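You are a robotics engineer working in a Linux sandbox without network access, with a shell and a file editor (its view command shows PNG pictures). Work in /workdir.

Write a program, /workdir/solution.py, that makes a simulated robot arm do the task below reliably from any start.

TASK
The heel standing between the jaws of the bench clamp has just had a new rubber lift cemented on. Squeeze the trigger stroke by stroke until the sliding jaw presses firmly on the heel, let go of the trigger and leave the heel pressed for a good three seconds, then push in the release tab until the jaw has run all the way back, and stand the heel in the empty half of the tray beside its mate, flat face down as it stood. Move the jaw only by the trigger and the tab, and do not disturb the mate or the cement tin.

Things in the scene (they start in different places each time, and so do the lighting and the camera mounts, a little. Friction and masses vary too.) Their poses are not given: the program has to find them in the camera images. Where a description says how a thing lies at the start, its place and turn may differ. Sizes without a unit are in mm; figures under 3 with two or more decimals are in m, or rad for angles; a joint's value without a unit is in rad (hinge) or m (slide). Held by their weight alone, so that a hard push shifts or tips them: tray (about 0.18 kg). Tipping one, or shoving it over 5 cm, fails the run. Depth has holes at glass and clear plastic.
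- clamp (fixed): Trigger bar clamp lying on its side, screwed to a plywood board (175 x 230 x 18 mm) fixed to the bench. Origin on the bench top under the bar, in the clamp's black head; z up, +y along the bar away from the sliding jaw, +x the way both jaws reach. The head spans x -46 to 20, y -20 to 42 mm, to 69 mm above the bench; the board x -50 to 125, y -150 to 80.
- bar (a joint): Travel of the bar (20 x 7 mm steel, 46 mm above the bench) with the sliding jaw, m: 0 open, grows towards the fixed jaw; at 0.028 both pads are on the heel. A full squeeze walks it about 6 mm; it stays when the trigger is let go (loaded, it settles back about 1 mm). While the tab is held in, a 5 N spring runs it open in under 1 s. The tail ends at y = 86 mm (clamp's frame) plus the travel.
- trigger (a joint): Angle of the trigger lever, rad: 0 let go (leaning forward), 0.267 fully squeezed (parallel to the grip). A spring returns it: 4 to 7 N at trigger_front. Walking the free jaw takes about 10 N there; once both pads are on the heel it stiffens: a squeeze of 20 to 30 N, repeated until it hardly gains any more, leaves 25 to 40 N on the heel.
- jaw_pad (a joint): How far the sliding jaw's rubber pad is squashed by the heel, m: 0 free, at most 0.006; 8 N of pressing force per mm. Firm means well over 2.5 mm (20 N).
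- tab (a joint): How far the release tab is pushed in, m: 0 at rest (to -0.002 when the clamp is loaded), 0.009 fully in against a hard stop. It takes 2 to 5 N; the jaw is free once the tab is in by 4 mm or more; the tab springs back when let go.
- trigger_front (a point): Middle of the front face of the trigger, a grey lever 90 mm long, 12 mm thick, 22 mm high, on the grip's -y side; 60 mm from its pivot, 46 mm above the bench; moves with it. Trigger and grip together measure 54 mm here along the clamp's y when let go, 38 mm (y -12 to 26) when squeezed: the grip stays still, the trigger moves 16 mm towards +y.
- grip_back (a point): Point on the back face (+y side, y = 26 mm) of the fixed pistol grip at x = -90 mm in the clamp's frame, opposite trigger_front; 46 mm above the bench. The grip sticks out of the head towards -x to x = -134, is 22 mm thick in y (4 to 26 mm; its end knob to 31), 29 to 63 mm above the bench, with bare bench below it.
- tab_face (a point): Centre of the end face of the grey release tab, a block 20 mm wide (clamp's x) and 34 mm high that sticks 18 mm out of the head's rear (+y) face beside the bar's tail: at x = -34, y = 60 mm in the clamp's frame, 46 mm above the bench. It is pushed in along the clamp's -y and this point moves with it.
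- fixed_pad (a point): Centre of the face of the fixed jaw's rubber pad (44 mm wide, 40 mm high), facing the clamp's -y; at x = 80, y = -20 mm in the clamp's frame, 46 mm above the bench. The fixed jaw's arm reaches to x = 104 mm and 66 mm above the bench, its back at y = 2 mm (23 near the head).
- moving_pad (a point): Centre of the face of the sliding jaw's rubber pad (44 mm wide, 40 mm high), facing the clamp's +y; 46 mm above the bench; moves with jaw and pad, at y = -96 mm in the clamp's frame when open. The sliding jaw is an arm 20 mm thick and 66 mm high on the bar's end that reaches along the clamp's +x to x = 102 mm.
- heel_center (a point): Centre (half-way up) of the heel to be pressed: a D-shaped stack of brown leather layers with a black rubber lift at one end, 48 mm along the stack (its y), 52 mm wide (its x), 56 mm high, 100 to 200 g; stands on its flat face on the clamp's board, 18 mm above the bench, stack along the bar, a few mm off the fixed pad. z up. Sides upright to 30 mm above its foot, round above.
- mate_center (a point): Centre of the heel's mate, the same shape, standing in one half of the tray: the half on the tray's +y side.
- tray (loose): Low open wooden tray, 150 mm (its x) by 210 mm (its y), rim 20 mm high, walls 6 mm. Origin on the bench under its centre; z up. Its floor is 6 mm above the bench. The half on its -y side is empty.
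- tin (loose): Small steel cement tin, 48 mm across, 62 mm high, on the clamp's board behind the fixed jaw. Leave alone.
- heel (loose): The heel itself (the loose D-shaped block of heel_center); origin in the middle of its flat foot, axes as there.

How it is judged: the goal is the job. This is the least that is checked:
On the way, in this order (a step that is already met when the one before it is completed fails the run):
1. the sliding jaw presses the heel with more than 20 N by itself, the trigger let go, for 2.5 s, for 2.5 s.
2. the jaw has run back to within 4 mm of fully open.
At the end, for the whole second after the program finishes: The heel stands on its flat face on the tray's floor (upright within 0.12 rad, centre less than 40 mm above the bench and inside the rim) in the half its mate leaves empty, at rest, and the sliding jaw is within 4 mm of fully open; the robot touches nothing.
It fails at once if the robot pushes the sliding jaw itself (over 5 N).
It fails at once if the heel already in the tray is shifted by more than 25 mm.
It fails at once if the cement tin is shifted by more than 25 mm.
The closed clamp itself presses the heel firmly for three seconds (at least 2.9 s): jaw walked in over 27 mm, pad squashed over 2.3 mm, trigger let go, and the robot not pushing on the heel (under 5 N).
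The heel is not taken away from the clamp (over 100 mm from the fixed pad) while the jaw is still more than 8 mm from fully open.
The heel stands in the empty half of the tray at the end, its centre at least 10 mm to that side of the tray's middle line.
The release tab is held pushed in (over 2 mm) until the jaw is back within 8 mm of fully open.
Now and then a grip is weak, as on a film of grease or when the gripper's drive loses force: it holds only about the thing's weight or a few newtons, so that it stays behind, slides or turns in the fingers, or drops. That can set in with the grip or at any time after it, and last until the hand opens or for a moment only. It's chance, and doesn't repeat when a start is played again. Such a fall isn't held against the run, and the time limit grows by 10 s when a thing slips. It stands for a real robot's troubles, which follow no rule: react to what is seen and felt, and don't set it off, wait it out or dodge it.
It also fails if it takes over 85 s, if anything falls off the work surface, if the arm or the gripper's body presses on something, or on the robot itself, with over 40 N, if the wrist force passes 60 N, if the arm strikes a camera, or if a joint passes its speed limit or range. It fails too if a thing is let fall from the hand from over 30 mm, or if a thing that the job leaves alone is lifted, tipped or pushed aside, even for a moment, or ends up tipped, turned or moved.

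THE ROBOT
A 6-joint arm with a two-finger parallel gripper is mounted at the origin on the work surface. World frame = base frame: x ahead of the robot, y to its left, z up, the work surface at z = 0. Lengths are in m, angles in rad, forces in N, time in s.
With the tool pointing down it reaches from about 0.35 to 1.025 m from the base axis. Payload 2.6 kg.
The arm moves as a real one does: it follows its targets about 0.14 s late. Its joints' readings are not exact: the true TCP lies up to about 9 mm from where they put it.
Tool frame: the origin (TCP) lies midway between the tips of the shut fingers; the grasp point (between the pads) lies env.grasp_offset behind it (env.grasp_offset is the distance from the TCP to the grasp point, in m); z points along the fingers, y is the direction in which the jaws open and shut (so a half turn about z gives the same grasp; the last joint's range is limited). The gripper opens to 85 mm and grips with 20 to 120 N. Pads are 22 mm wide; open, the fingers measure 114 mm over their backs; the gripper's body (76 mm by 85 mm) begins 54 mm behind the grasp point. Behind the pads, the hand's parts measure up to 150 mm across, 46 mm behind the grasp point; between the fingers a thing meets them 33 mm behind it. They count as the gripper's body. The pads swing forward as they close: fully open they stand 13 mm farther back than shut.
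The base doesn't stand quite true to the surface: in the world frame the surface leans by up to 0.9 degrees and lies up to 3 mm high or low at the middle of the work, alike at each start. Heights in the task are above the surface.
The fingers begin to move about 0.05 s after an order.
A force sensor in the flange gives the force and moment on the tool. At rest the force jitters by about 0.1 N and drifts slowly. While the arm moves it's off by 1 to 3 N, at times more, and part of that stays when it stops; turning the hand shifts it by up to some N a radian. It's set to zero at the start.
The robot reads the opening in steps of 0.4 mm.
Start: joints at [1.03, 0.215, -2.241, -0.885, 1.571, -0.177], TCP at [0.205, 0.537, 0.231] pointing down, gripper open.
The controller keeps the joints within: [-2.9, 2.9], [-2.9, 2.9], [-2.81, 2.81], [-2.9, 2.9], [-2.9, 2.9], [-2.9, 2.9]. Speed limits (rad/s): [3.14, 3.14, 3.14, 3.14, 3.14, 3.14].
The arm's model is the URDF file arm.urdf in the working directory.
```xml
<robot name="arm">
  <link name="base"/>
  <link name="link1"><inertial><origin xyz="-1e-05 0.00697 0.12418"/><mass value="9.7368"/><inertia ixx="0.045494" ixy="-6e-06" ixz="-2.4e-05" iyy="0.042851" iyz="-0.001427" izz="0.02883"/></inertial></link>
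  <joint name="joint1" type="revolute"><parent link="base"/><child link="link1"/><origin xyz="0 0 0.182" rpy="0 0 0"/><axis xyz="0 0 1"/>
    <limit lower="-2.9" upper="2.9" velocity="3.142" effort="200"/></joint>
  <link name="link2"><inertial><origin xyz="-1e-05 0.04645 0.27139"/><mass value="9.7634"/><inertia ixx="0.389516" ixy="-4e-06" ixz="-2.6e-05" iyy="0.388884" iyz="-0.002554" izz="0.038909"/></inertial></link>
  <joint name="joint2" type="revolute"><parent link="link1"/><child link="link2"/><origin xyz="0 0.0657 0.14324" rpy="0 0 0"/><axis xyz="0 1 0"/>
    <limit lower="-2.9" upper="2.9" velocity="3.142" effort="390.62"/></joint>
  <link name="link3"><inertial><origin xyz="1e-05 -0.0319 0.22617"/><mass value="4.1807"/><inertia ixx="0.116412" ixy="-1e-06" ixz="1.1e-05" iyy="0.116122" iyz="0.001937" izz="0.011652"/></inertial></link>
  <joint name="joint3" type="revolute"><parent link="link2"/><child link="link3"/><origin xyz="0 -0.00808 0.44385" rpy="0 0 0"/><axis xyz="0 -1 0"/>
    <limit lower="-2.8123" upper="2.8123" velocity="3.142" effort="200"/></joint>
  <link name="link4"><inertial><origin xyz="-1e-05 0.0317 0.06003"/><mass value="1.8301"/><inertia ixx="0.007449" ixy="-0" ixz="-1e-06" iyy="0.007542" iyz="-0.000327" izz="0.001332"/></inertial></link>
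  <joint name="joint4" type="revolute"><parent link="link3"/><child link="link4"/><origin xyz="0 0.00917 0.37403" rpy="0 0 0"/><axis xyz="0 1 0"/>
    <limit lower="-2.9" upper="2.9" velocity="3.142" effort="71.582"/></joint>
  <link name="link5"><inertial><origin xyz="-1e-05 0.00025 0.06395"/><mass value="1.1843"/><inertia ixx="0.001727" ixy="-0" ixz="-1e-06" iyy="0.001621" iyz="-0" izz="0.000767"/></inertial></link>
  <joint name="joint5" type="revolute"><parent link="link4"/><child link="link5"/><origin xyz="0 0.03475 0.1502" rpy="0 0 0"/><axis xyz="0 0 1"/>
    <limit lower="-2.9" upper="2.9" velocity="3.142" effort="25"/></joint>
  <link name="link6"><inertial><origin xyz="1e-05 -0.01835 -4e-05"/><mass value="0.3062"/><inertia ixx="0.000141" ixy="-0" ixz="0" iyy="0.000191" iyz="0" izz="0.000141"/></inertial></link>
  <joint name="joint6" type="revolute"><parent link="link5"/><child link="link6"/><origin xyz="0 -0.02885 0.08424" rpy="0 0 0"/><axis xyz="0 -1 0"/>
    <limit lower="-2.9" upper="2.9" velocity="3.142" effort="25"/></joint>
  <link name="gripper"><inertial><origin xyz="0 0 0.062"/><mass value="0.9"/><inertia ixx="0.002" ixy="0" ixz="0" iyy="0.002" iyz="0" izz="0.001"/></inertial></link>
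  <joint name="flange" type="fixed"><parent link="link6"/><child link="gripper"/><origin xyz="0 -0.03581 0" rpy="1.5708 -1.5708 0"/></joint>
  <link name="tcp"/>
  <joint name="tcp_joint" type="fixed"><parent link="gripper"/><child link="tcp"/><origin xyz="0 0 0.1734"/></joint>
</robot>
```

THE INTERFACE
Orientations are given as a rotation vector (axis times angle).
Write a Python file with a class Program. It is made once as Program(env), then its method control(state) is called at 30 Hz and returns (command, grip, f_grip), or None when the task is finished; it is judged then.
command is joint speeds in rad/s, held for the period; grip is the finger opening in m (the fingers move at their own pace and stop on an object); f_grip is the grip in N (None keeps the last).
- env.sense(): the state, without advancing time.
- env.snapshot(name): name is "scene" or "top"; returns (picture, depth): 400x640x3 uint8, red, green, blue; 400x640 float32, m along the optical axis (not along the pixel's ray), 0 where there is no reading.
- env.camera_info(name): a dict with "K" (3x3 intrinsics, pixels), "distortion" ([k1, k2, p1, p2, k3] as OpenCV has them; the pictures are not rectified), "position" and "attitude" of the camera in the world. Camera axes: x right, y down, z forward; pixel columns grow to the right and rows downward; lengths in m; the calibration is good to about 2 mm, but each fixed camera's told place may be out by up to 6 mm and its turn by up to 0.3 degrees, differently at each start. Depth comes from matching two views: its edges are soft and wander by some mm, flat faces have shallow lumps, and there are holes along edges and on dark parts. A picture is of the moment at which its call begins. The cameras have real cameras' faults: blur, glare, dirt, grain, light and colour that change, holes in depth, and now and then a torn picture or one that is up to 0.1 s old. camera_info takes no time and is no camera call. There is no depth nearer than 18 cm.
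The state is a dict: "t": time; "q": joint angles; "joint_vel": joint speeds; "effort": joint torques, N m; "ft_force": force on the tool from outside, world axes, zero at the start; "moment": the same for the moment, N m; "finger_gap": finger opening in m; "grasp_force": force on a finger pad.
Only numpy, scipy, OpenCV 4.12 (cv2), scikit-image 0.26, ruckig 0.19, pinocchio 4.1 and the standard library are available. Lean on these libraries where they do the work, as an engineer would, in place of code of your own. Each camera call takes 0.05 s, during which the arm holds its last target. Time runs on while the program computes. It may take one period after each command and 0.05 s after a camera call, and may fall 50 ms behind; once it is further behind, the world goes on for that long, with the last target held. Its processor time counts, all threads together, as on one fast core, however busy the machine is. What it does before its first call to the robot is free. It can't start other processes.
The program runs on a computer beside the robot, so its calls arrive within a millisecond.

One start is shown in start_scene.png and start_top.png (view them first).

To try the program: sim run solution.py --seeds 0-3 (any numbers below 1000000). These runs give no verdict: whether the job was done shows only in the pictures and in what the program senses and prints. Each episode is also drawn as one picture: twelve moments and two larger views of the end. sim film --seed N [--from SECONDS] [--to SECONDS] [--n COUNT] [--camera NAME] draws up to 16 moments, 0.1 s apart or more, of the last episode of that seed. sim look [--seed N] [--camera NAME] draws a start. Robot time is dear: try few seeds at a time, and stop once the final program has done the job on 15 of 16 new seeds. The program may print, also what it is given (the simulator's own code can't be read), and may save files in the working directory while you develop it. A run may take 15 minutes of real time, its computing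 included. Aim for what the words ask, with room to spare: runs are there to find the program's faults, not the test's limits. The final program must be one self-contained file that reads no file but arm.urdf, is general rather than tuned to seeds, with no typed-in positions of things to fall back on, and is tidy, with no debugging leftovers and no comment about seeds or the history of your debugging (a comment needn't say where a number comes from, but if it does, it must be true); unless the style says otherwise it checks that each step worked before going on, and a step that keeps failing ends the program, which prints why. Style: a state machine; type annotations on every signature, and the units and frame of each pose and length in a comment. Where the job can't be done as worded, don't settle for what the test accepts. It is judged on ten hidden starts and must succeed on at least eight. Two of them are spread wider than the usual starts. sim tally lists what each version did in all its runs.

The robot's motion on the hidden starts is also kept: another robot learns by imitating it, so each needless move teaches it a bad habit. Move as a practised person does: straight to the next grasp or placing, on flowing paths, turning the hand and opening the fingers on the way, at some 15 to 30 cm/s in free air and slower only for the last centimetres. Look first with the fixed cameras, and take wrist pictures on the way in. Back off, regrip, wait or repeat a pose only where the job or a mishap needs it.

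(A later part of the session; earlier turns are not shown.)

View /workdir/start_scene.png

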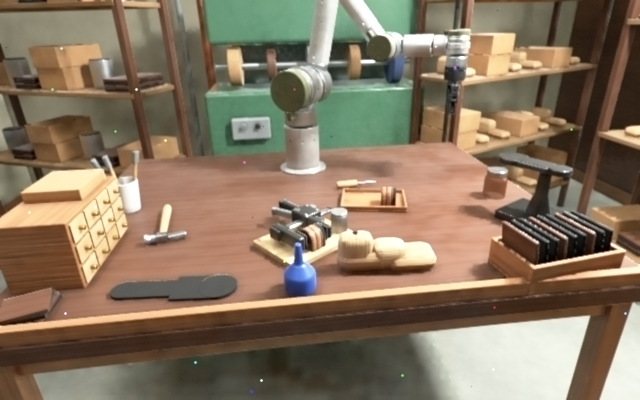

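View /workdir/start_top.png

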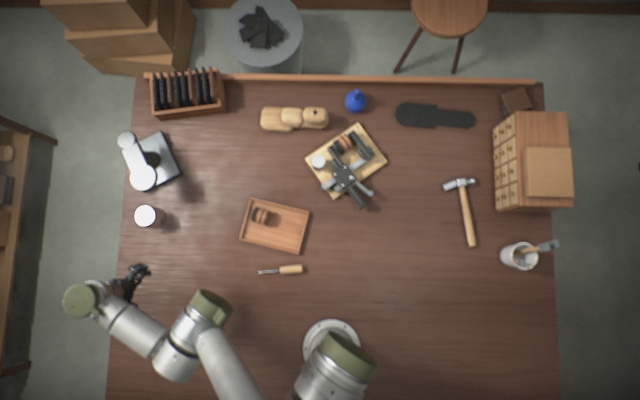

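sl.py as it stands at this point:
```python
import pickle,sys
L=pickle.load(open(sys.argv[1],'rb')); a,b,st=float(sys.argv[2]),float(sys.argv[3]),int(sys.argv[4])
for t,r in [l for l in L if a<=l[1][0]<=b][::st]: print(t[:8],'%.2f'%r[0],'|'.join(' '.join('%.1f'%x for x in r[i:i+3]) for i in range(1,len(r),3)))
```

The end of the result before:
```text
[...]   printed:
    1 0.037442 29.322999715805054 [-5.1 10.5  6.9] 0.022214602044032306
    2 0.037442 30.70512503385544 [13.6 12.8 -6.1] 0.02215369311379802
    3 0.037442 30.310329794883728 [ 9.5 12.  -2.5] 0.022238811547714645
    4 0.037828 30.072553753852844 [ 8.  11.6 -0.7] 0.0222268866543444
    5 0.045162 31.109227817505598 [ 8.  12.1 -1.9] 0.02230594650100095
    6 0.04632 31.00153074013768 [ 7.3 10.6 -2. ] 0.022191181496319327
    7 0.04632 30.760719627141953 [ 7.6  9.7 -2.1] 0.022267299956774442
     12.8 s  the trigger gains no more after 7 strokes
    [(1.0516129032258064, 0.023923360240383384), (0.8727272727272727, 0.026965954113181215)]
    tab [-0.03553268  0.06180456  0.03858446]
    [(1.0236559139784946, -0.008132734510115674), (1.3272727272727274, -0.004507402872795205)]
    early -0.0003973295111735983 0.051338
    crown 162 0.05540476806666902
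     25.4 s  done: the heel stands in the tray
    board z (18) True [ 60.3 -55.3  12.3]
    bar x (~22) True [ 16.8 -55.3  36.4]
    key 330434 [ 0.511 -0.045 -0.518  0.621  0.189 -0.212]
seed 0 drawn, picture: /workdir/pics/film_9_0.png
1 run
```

View /workdir/pics/film_9_0.png

```bash
cd /workdir; python3 sl.py data/log_330434.pkl 3.2 7.2 2; echo; python3 sl.py data/log_330434.pkl 10.2 25.4 4
```

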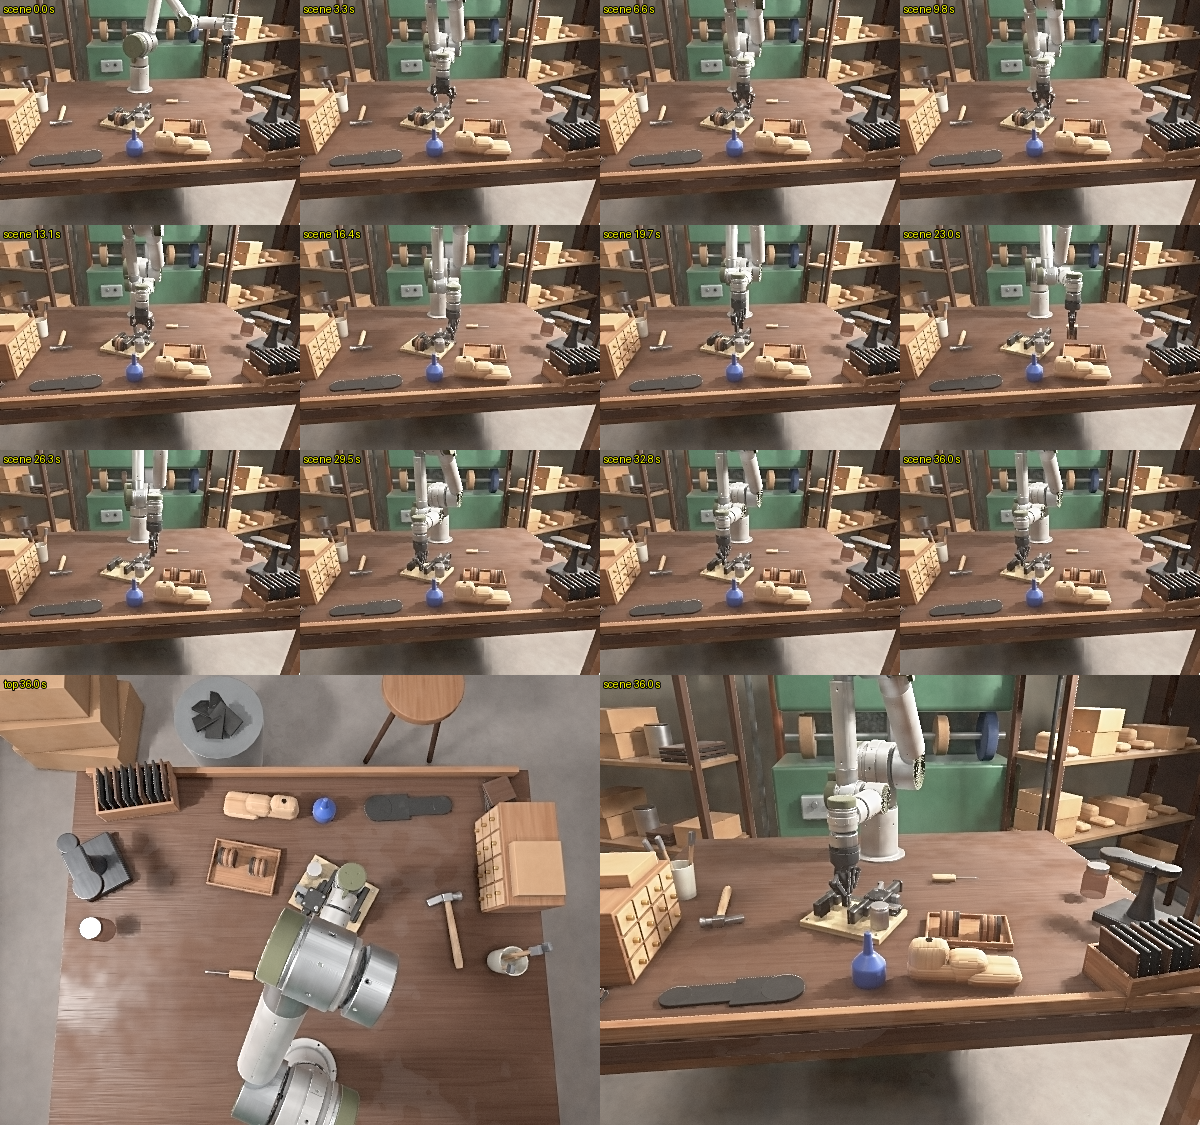

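```text
TAKE_HAN 3.22 -88.0 -2.0 41.4|-87.4 -1.5 69.7|12.5 -8.2 1.0|85.0 84.9 0.0
TAKE_HAN 3.28 -88.0 -2.0 33.5|-87.3 -1.7 59.5|12.6 -7.2 0.1|85.0 84.9 0.0
TAKE_HAN 3.35 -88.0 -2.0 28.3|-87.4 -1.8 49.4|12.5 -8.5 0.2|85.0 84.9 0.0
TAKE_HAN 3.42 -88.0 -2.0 25.7|-87.7 -1.9 40.3|11.4 -7.9 -0.1|85.0 84.9 0.0
TAKE_HAN 3.48 -88.0 -2.0 25.0|-88.1 -2.0 33.3|11.5 -6.5 -0.6|85.0 84.9 0.0
TAKE_HAN 3.55 -88.0 -2.0 24.9|-88.2 -2.0 28.9|12.2 -7.3 -1.2|85.0 84.9 0.0
TAKE_HAN 3.62 -88.0 -2.0 24.9|-87.9 -1.9 27.1|12.0 -7.5 -1.0|85.0 84.9 0.0
TAKE_HAN 3.68 -88.0 -2.0 24.9|-87.6 -1.8 26.5|0.0 0.0 0.0|82.3 84.9 0.0
TAKE_HAN 3.75 -88.0 -2.0 24.9|-87.4 -1.7 26.4|0.0 0.1 -0.3|77.0 83.8 0.0
TAKE_HAN 3.82 -88.0 -2.0 24.9|-87.4 -1.7 26.2|0.3 0.1 -0.0|71.7 78.4 0.0
TAKE_HAN 3.88 -88.0 -2.0 24.9|-87.4 -1.7 26.0|0.2 -0.2 -0.0|69.0 73.0 0.0
TAKE_HAN 3.95 -88.0 -2.0 24.9|-87.6 -1.7 25.7|-0.2 -0.0 -0.0|66.3 69.5 0.0
TAKE_HAN 4.02 -88.0 -2.0 24.9|-87.7 -1.8 25.5|-0.6 0.2 0.2|63.7 66.8 0.0
TAKE_HAN 4.08 -88.0 -2.0 24.9|-87.7 -2.0 25.3|-0.2 -0.1 0.2|61.0 64.1 0.0
TAKE_HAN 4.15 -88.0 -2.0 24.9|-87.7 -2.3 25.2|-0.0 -3.1 1.5|58.3 61.4 0.8
TAKE_HAN 4.22 -88.0 -2.0 24.9|-87.5 -2.9 25.2|-0.2 -3.0 2.4|55.7 58.7 1.2
TAKE_HAN 4.28 -88.0 -2.0 24.9|-87.5 -3.0 25.1|-0.4 -3.1 2.3|53.0 56.4 1.3
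TAKE_HAN 4.35 -88.0 -2.0 24.9|-87.5 -3.2 25.1|-0.9 -4.1 2.9|50.3 53.7 2.0
PUMP 4.42 -88.0 -2.2 26.3|-87.4 -3.3 25.2|-0.9 0.2 3.3|49.0 51.0 5.0
PUMP 4.48 -88.0 -1.6 26.5|-87.4 -2.4 25.5|-2.3 1.2 6.3|48.8 49.4 9.6
PUMP 4.55 -88.0 -0.5 26.8|-87.4 -2.4 25.5|-3.4 3.4 8.2|47.7 49.0 11.2
PUMP 4.62 -88.0 0.9 27.2|-87.4 -1.9 25.6|-1.9 6.6 6.5|45.4 48.2 13.1
PUMP 4.68 -88.0 2.5 27.6|-87.5 -0.8 25.9|0.3 11.2 2.9|42.6 46.3 14.8
PUMP 4.75 -88.0 3.2 27.8|-87.5 0.5 26.3|-0.9 12.9 4.0|39.4 43.6 16.5
PUMP 4.82 -88.0 3.2 27.8|-87.6 2.1 26.7|-1.2 14.2 3.0|36.6 40.5 17.2
PUMP 4.88 -88.0 3.2 27.8|-87.6 3.4 27.0|-4.2 15.0 6.8|34.3 37.4 27.1
PUMP 4.95 -88.0 3.2 27.8|-87.6 3.4 27.0|-5.2 11.7 6.6|33.2 37.4 29.6
PUMP 5.02 -88.0 3.2 27.8|-87.6 3.4 27.0|-4.9 10.4 6.4|33.0 37.4 29.3
PUMP 5.08 -88.0 3.2 27.8|-87.6 3.4 27.0|-5.0 10.7 6.9|33.0 37.4 29.3
PUMP 5.15 -88.0 3.2 27.8|-87.6 3.4 27.0|-5.3 10.7 7.0|33.0 37.4 29.4
PUMP 5.22 -88.0 1.8 27.5|-87.6 3.4 27.0|-5.1 10.5 7.1|35.1 37.4 29.3
PUMP 5.28 -88.0 -2.1 26.3|-87.6 3.4 27.0|-5.0 10.6 7.0|40.8 37.4 29.3
PUMP 5.35 -88.0 -6.0 24.8|-87.5 2.8 26.8|-5.0 2.6 5.9|48.5 39.0 7.4
PUMP 5.42 -88.0 -8.8 23.6|-86.3 -0.4 26.4|-1.6 -0.2 -1.3|56.2 45.5 0.0
PUMP 5.48 -88.0 -9.8 23.0|-84.4 -3.9 26.1|2.4 -2.1 -1.4|61.9 53.7 1.0
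PUMP 5.55 -88.0 -9.8 23.0|-84.9 -6.8 24.9|-0.1 0.2 1.3|64.0 60.6 0.0
PUMP 5.62 -88.0 -9.3 23.3|-86.2 -9.1 23.4|-0.6 -0.4 0.1|64.0 63.7 0.0
PUMP 5.68 -88.0 -7.6 24.1|-86.6 -9.6 23.1|1.3 1.5 -0.4|62.8 64.1 0.7
PUMP 5.75 -88.0 -5.1 25.2|-86.7 -9.2 23.3|0.5 4.8 0.7|59.5 63.3 1.6
PUMP 5.82 -88.0 -2.1 26.3|-86.6 -7.7 23.8|-1.9 13.1 5.8|54.4 60.2 3.7
PUMP 5.88 -88.0 0.2 27.0|-86.7 -5.5 24.8|6.6 18.4 1.1|48.5 56.0 5.4
PUMP 5.95 -88.0 -0.6 26.8|-86.8 -2.9 25.8|13.4 19.8 -1.8|42.6 50.6 19.6
PUMP 6.02 -88.0 0.3 27.1|-86.9 -0.0 26.8|10.9 22.0 -3.2|37.5 44.8 23.0
PUMP 6.08 -88.0 2.5 27.6|-86.9 2.7 27.5|13.3 31.1 -6.0|34.2 39.4 28.3
PUMP 6.15 -88.0 3.2 27.8|-86.9 3.6 27.6|12.2 25.7 -2.1|33.0 37.8 31.9
PUMP 6.22 -88.0 3.2 27.8|-86.9 3.5 27.7|13.1 17.1 -3.2|33.0 37.4 30.4
PUMP 6.28 -88.0 3.2 27.8|-86.9 3.5 27.7|13.1 13.5 -5.7|33.0 37.4 30.7
PUMP 6.35 -88.0 3.2 27.8|-86.9 3.5 27.7|13.5 12.7 -5.9|33.0 37.4 30.7
PUMP 6.42 -88.0 1.9 27.5|-86.9 3.5 27.7|13.4 12.4 -5.7|35.1 37.4 30.7
PUMP 6.48 -88.0 -2.0 26.3|-87.0 3.5 27.7|13.3 12.3 -5.5|40.8 37.4 30.6
PUMP 6.55 -88.0 -5.9 24.8|-86.9 2.8 27.6|9.7 4.2 -2.6|48.5 39.0 6.3
PUMP 6.62 -88.0 -8.7 23.6|-87.1 -0.2 26.9|-0.1 1.1 -0.7|56.2 45.5 0.0
PUMP 6.68 -88.0 -9.8 23.0|-86.3 -4.1 26.4|3.4 -2.0 0.2|61.9 53.7 1.0
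PUMP 6.75 -88.0 -9.8 23.0|-87.3 -6.8 24.7|-0.4 0.0 0.4|64.0 60.6 0.0
PUMP 6.82 -88.0 -9.2 23.3|-87.9 -9.0 23.3|-0.1 -0.6 -0.4|64.0 63.7 0.0
PUMP 6.88 -88.0 -7.5 24.1|-88.0 -9.6 22.9|-0.4 0.3 0.0|62.8 64.1 0.0
PUMP 6.95 -88.0 -5.0 25.2|-88.0 -9.2 23.1|-1.8 1.4 1.8|59.5 63.3 1.6
PUMP 7.02 -88.0 -2.0 26.3|-87.9 -7.7 23.6|-3.4 12.3 5.9|54.4 60.2 3.4
PUMP 7.08 -88.0 0.3 27.0|-87.9 -5.5 24.6|4.3 18.6 1.3|48.5 56.0 5.2
PUMP 7.15 -88.0 -0.1 26.9|-88.1 -3.0 25.6|8.9 19.2 0.7|42.6 50.6 18.8

PUMP 10.22 -88.0 -7.5 24.1|-88.3 -0.4 26.6|7.6 12.2 -1.7|52.5 45.2 31.3
PUMP 10.35 -88.0 -9.8 23.0|-87.4 -5.5 25.4|0.5 1.2 0.4|63.5 57.5 0.0
PUMP 10.48 -88.0 -8.5 23.7|-88.0 -9.3 23.2|0.1 0.4 -0.1|63.7 64.1 0.0
PUMP 10.62 -88.0 -3.6 25.8|-87.9 -8.5 23.4|-1.5 6.4 3.9|57.1 61.8 1.8
PUMP 10.75 -88.0 1.6 27.4|-88.0 -4.3 25.2|7.3 18.4 0.8|45.5 53.3 12.2
PUMP 10.88 -88.0 -1.0 26.7|-88.2 -1.0 26.6|7.0 9.5 -3.6|35.6 46.3 30.1
PUMP 11.02 -88.0 -1.0 26.7|-88.2 -0.9 26.6|7.5 10.7 -1.3|33.0 46.3 30.9
PUMP 11.15 -88.0 -0.9 26.7|-88.2 -0.9 26.5|7.0 11.2 -2.0|33.0 46.3 31.2
PUMP 11.28 -88.0 -2.0 26.3|-88.3 -0.9 26.6|7.3 10.7 -2.0|40.8 46.3 31.1
PUMP 11.42 -88.0 -8.7 23.6|-88.1 -1.6 26.4|10.1 3.5 -7.2|56.2 47.5 23.0
PUMP 11.55 -88.0 -9.7 23.0|-87.3 -6.8 24.9|0.3 0.8 0.7|64.0 60.6 0.0
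PUMP 11.68 -88.0 -7.5 24.1|-88.0 -9.6 23.1|0.1 0.0 0.7|62.8 64.1 0.0
PUMP 11.82 -88.0 -2.0 26.3|-87.9 -7.7 23.7|-2.8 12.2 6.2|54.4 60.2 3.3
PUMP 11.95 -88.0 -0.0 26.9|-88.1 -3.0 25.7|9.8 19.2 0.8|42.6 50.6 18.8
PUMP 12.08 -88.0 -0.9 26.7|-88.2 -1.0 26.5|7.7 9.9 -3.5|34.2 46.3 30.7
PUMP 12.22 -88.0 -0.9 26.7|-88.2 -1.0 26.5|7.0 10.4 -2.1|33.0 46.3 31.2
PUMP 12.35 -88.0 -1.0 26.7|-88.2 -1.0 26.5|7.5 9.8 -1.9|33.5 46.3 30.8
PUMP 12.48 -88.0 -4.1 25.6|-88.2 -1.0 26.5|7.4 9.9 -1.9|44.5 46.3 30.8
PUMP 12.62 -88.0 -9.6 23.2|-88.0 -2.7 26.0|7.5 1.3 -9.0|59.5 49.8 10.5
LEAVE_PR 12.75 -88.0 -9.8 23.0|-87.6 -8.1 24.1|-0.7 -0.4 0.8|64.0 62.9 0.0
LEAVE_PR 12.88 -88.0 -9.3 23.3|-87.9 -9.8 23.1|0.2 0.5 0.3|65.9 64.5 0.2
LEAVE_PR 13.02 -88.0 -7.5 26.5|-87.9 -9.8 23.2|0.6 0.5 0.3|72.4 67.9 0.0
LEAVE_PR 13.15 -88.0 -6.0 38.7|-88.0 -9.9 23.9|0.8 0.0 -0.5|77.3 74.9 0.0
LEAVE_PR 13.28 -88.0 -5.8 57.6|-88.1 -8.5 33.3|0.1 -0.5 -1.3|77.9 78.0 0.0
LEAVE_PR 13.42 -86.5 -3.4 74.1|-87.7 -7.8 50.8|-0.4 1.0 0.2|75.8 77.6 0.0
LEAVE_PR 13.55 -81.6 4.6 81.8|-86.6 -6.0 69.1|0.1 0.7 0.7|68.4 73.3 0.0
LEAVE_PR 13.68 -74.7 15.9 84.6|-85.7 -0.5 79.0|0.0 1.2 0.6|58.0 64.5 0.0
LEAVE_PR 13.82 -67.6 27.5 87.1|-79.5 9.7 82.7|-1.4 1.1 -0.3|47.4 54.0 0.0
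LEAVE_PR 13.95 -60.6 39.0 89.5|-72.8 20.8 84.8|-3.9 3.3 0.9|36.8 43.6 0.0
LEAVE_PR 14.08 -53.5 50.6 91.9|-65.9 32.1 86.9|-4.4 6.2 2.0|26.2 32.8 0.0
LEAVE_PR 14.22 -46.4 62.1 94.4|-59.0 43.5 89.0|-5.1 6.9 -0.2|15.6 22.4 0.0
LEAVE_PR 14.35 -40.0 72.7 95.0|-52.0 54.8 91.2|-7.4 8.0 -0.2|5.9 11.6 0.0
LEAVE_PR 14.48 -36.5 78.3 85.9|-44.8 65.8 93.1|-9.9 8.1 0.2|0.8 3.1 0.0
LEAVE_PR 14.62 -36.0 79.2 67.5|-39.5 73.4 90.0|-10.3 7.3 0.6|0.0 0.0 0.0
LEAVE_PR 14.75 -36.0 79.2 49.2|-38.4 75.4 73.9|-10.6 7.4 0.7|0.0 0.0 0.0
LEAVE_PR 14.88 -36.0 79.2 39.5|-39.0 75.1 54.3|-10.5 6.7 -1.0|0.0 0.0 0.0
LEAVE_PR 15.02 -36.0 79.2 38.0|-39.6 74.9 41.1|-11.4 6.9 -1.2|0.0 0.0 0.0
LEAVE_PR 15.45 -36.0 79.2 38.0|-35.7 78.4 38.5|-11.0 7.4 0.2|0.0 0.0 0.0
LEAVE_PR 15.58 -36.0 79.2 38.0|-35.8 78.7 38.3|-10.8 7.0 0.0|0.0 0.0 0.0
LEAVE_PR 15.72 -36.0 79.2 38.0|-35.8 78.8 38.1|-10.7 7.4 0.1|0.0 0.0 0.0
LEAVE_PR 15.85 -36.0 79.2 38.0|-35.8 78.9 38.1|-10.9 7.4 0.2|0.0 0.0 0.0
LEAVE_PR 15.98 -36.0 79.2 38.0|-35.8 78.9 38.1|-10.9 7.6 -0.0|0.0 0.0 0.0
LEAVE_PR 16.12 -36.0 79.2 38.0|-35.8 79.0 38.1|-10.9 7.5 -0.0|0.0 0.0 0.0
PUSH_TAB 16.25 -36.0 79.1 38.0|-35.8 79.0 38.1|0.0 0.0 0.0|0.0 0.0 0.0
PUSH_TAB 16.38 -36.0 78.4 38.0|-35.8 79.0 38.1|-0.1 -0.1 0.2|0.0 0.0 0.0
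PUSH_TAB 16.52 -36.0 75.0 38.0|-35.6 79.1 38.3|-0.2 0.3 0.1|0.0 0.0 0.0
PUSH_TAB 16.65 -36.0 69.9 38.0|-34.4 78.7 39.1|-0.3 1.0 0.1|0.0 0.0 0.0
PUSH_TAB 16.78 -36.0 65.4 38.0|-34.9 73.2 38.7|-0.4 0.4 -0.3|0.0 0.0 0.0
PUSH_TAB 16.92 -36.0 63.0 38.0|-35.4 67.8 38.4|0.8 3.0 0.1|0.0 -0.0 1.8
PUSH_TAB 17.05 -36.0 61.6 38.0|-35.4 64.6 38.4|1.0 2.9 1.1|0.0 -0.0 1.4
PUSH_TAB 17.18 -36.0 60.2 38.0|-35.4 62.8 38.5|0.8 3.8 0.5|0.0 -0.0 1.7
PUSH_TAB 17.32 -36.0 58.9 38.0|-35.5 61.4 38.5|1.7 4.0 0.6|0.0 -0.0 1.9
PUSH_TAB 17.45 -36.0 57.6 38.0|-35.5 60.0 38.5|2.2 3.8 0.8|0.0 -0.0 2.0
PUSH_TAB 17.58 -36.0 56.2 38.0|-35.5 58.4 38.4|2.0 4.4 1.1|0.0 -0.0 2.2
PUSH_TAB 17.72 -36.0 58.0 38.0|-35.5 58.0 38.6|2.1 9.7 -0.4|0.0 -0.0 4.8
PUSH_TAB 17.85 -36.0 58.0 38.0|-35.6 57.9 38.6|3.2 11.9 -1.6|0.0 -0.0 5.8
PUSH_TAB 17.98 -36.0 58.0 38.0|-35.6 57.9 38.6|2.9 12.0 -1.0|0.0 -0.0 5.9
PUSH_TAB 18.12 -36.0 58.0 38.0|-35.6 57.9 38.6|3.1 12.3 -0.9|0.0 -0.0 5.9
PUSH_TAB 18.25 -36.0 58.0 38.0|-35.6 57.9 38.6|3.0 11.9 -0.9|0.0 -0.0 5.9
GRASP_HE 18.68 -36.0 58.1 38.0|-35.6 57.9 38.6|3.0 12.0 -0.9|0.0 -0.0 5.9
GRASP_HE 18.82 -36.0 61.3 38.4|-35.6 57.9 38.6|2.9 12.1 -0.9|0.0 -0.0 5.9
GRASP_HE 18.95 -36.0 69.5 43.0|-35.7 58.0 38.5|4.6 5.9 0.3|0.0 -0.0 2.8
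GRASP_HE 19.08 -36.0 74.6 59.7|-38.6 62.5 37.3|2.0 3.0 -3.1|0.0 0.0 1.6
GRASP_HE 19.22 -33.8 72.9 83.2|-39.8 67.9 49.1|-1.3 1.4 0.5|1.5 0.0 0.0
GRASP_HE 19.35 -20.7 58.9 96.5|-37.7 69.2 71.9|-0.1 -0.4 -1.6|10.6 3.9 0.0
GRASP_HE 19.48 3.1 33.7 99.0|-28.0 61.3 89.8|-1.5 0.6 0.9|26.9 15.4 0.0
GRASP_HE 19.62 28.8 6.6 99.7|-7.7 39.8 95.0|-0.4 1.3 0.0|44.6 32.4 0.0
GRASP_HE 19.75 54.1 -20.3 100.1|17.4 13.2 96.8|-1.2 -0.5 0.4|62.1 50.2 0.0
GRASP_HE 19.88 73.5 -40.8 95.7|43.9 -13.4 99.6|-0.8 -1.0 -0.4|75.4 67.2 0.0
GRASP_HE 20.02 79.9 -47.6 80.9|66.0 -36.1 97.7|0.1 -0.4 -0.0|79.8 78.0 0.0
GRASP_HE 20.15 80.2 -47.8 61.2|75.1 -47.0 83.9|1.2 -1.0 1.0|80.0 79.9 0.0
GRASP_HE 20.28 80.2 -47.8 44.0|76.4 -48.9 64.8|0.2 -0.6 0.8|80.0 79.9 0.0
GRASP_HE 20.42 80.2 -47.8 34.2|75.8 -49.0 45.9|0.3 0.8 -0.3|80.0 79.9 0.0
GRASP_HE 20.55 80.2 -47.8 31.3|76.0 -49.0 33.7|0.0 0.0 -0.7|80.0 79.9 0.0
GRASP_HE 20.68 80.2 -47.8 31.0|78.5 -48.7 30.9|0.3 0.4 -0.4|80.0 79.9 0.0
GRASP_HE 20.82 80.2 -47.8 31.0|79.8 -48.5 31.2|-0.3 0.2 0.3|69.3 76.0 0.0
GRASP_HE 20.95 80.2 -47.8 31.0|80.3 -48.4 31.4|-0.5 0.3 0.2|58.7 65.2 0.0
GRASP_HE 21.08 80.2 -47.8 31.0|80.4 -48.5 31.3|-0.3 0.2 0.2|48.0 54.8 0.0
GRASP_HE 21.22 80.2 -47.8 31.0|80.6 -48.6 31.5|-1.1 0.0 2.5|37.3 51.3 26.1
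CARRY 21.35 80.2 -48.2 32.0|80.6 -48.6 31.5|-1.7 -0.5 3.3|37.3 51.3 26.2
CARRY 21.48 80.2 -49.9 39.6|80.6 -48.6 31.5|-2.4 0.0 3.8|37.3 51.3 26.3
CARRY 21.62 80.2 -51.6 58.7|80.2 -49.9 33.9|-1.2 0.3 -3.5|37.3 51.3 26.3
CARRY 21.75 80.0 -51.4 84.0|82.1 -51.4 51.6|-0.5 2.0 -1.8|37.3 51.3 26.3
CARRY 21.88 76.9 -41.9 103.6|82.5 -51.7 76.2|0.2 0.3 -0.8|37.3 51.3 26.3
CARRY 22.02 67.9 -14.7 109.8|82.3 -47.9 99.5|0.5 -1.1 -0.6|37.3 51.3 26.3
CARRY 22.15 56.3 20.4 110.0|74.0 -25.9 109.4|0.1 -0.6 -1.2|37.3 51.3 26.3
CARRY 22.28 44.5 55.8 110.0|59.8 6.7 108.7|-1.3 -0.4 -1.7|37.3 51.3 26.3
CARRY 22.42 32.8 91.3 110.0|48.9 42.4 110.8|-1.8 -0.3 -1.8|37.3 51.3 26.3
CARRY 22.55 21.0 126.7 110.0|38.1 78.3 112.8|-1.5 -0.9 -2.0|37.3 51.3 26.3
CARRY 22.68 9.3 162.1 110.0|26.3 113.7 112.7|-2.1 -1.6 -0.5|37.3 51.3 26.3
CARRY 22.82 -0.8 192.7 106.3|14.7 149.1 112.6|-2.3 0.6 -1.6|37.3 51.3 26.3
CARRY 22.95 -5.4 206.6 90.1|4.5 182.1 111.1|-4.4 0.3 -0.2|37.3 51.3 26.3
CARRY 23.08 -5.9 208.0 64.9|-3.2 200.8 97.1|-4.1 0.1 0.2|37.3 51.3 26.3
CARRY 23.22 -5.9 208.0 44.3|-5.0 205.1 73.2|-3.2 -0.4 -0.3|37.3 51.3 26.3
CARRY 23.35 -5.9 208.0 33.7|-6.0 204.5 49.4|-2.9 -0.2 -1.8|37.3 51.3 26.3
CARRY 23.48 -5.9 208.0 27.4|-5.7 204.8 35.9|-2.9 -0.4 -1.4|37.3 51.3 26.3
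CARRY 23.62 -5.9 208.0 23.6|-5.0 206.5 29.6|-2.6 -1.0 -1.5|37.3 51.3 26.3
CARRY 23.75 -5.9 208.0 21.9|-5.3 207.2 24.9|-3.3 -0.9 -1.2|37.3 51.3 26.3
CARRY 23.88 -5.9 208.0 20.6|-5.5 207.7 22.7|-2.7 -0.8 -1.3|37.3 51.3 26.3
CARRY 24.02 -5.9 208.0 19.2|-5.5 207.9 21.4|-3.1 -0.6 -1.7|37.3 51.3 26.3
CARRY 24.15 -5.9 208.0 17.9|-5.5 207.9 19.9|-2.7 -0.5 -1.1|37.3 51.3 26.3
CARRY 24.28 -5.9 208.0 18.6|-5.5 208.0 18.6|-4.2 -1.2 3.9|37.3 51.3 26.8
LET_GO 24.42 -5.9 208.0 18.6|-5.2 208.0 18.1|-2.3 -1.1 1.1|70.0 57.1 0.0
LET_GO 24.55 -5.9 208.0 18.7|-5.1 208.2 18.4|-2.8 -0.6 0.7|70.0 69.9 0.0
LET_GO 24.68 -5.9 208.0 22.6|-5.1 208.2 18.4|-3.5 -0.3 0.8|70.0 69.9 0.0
LET_GO 24.82 -5.9 208.0 39.5|-6.0 207.4 18.6|-3.8 -1.1 -1.8|70.0 69.9 0.0
LET_GO 24.95 -5.9 208.0 65.3|-4.5 208.4 33.5|-2.9 -0.6 -1.0|70.0 69.9 0.0
LET_GO 25.08 -5.9 208.0 91.7|-4.0 208.9 58.1|-2.8 0.0 -1.6|70.0 69.9 0.0
LET_GO 25.22 -5.9 208.0 111.7|-3.7 209.3 85.3|-1.8 -1.3 1.1|70.0 69.9 0.0
LET_GO 25.35 -5.9 208.0 118.3|-3.9 209.3 108.3|-3.8 -1.4 0.8|70.0 69.9 0.0
```

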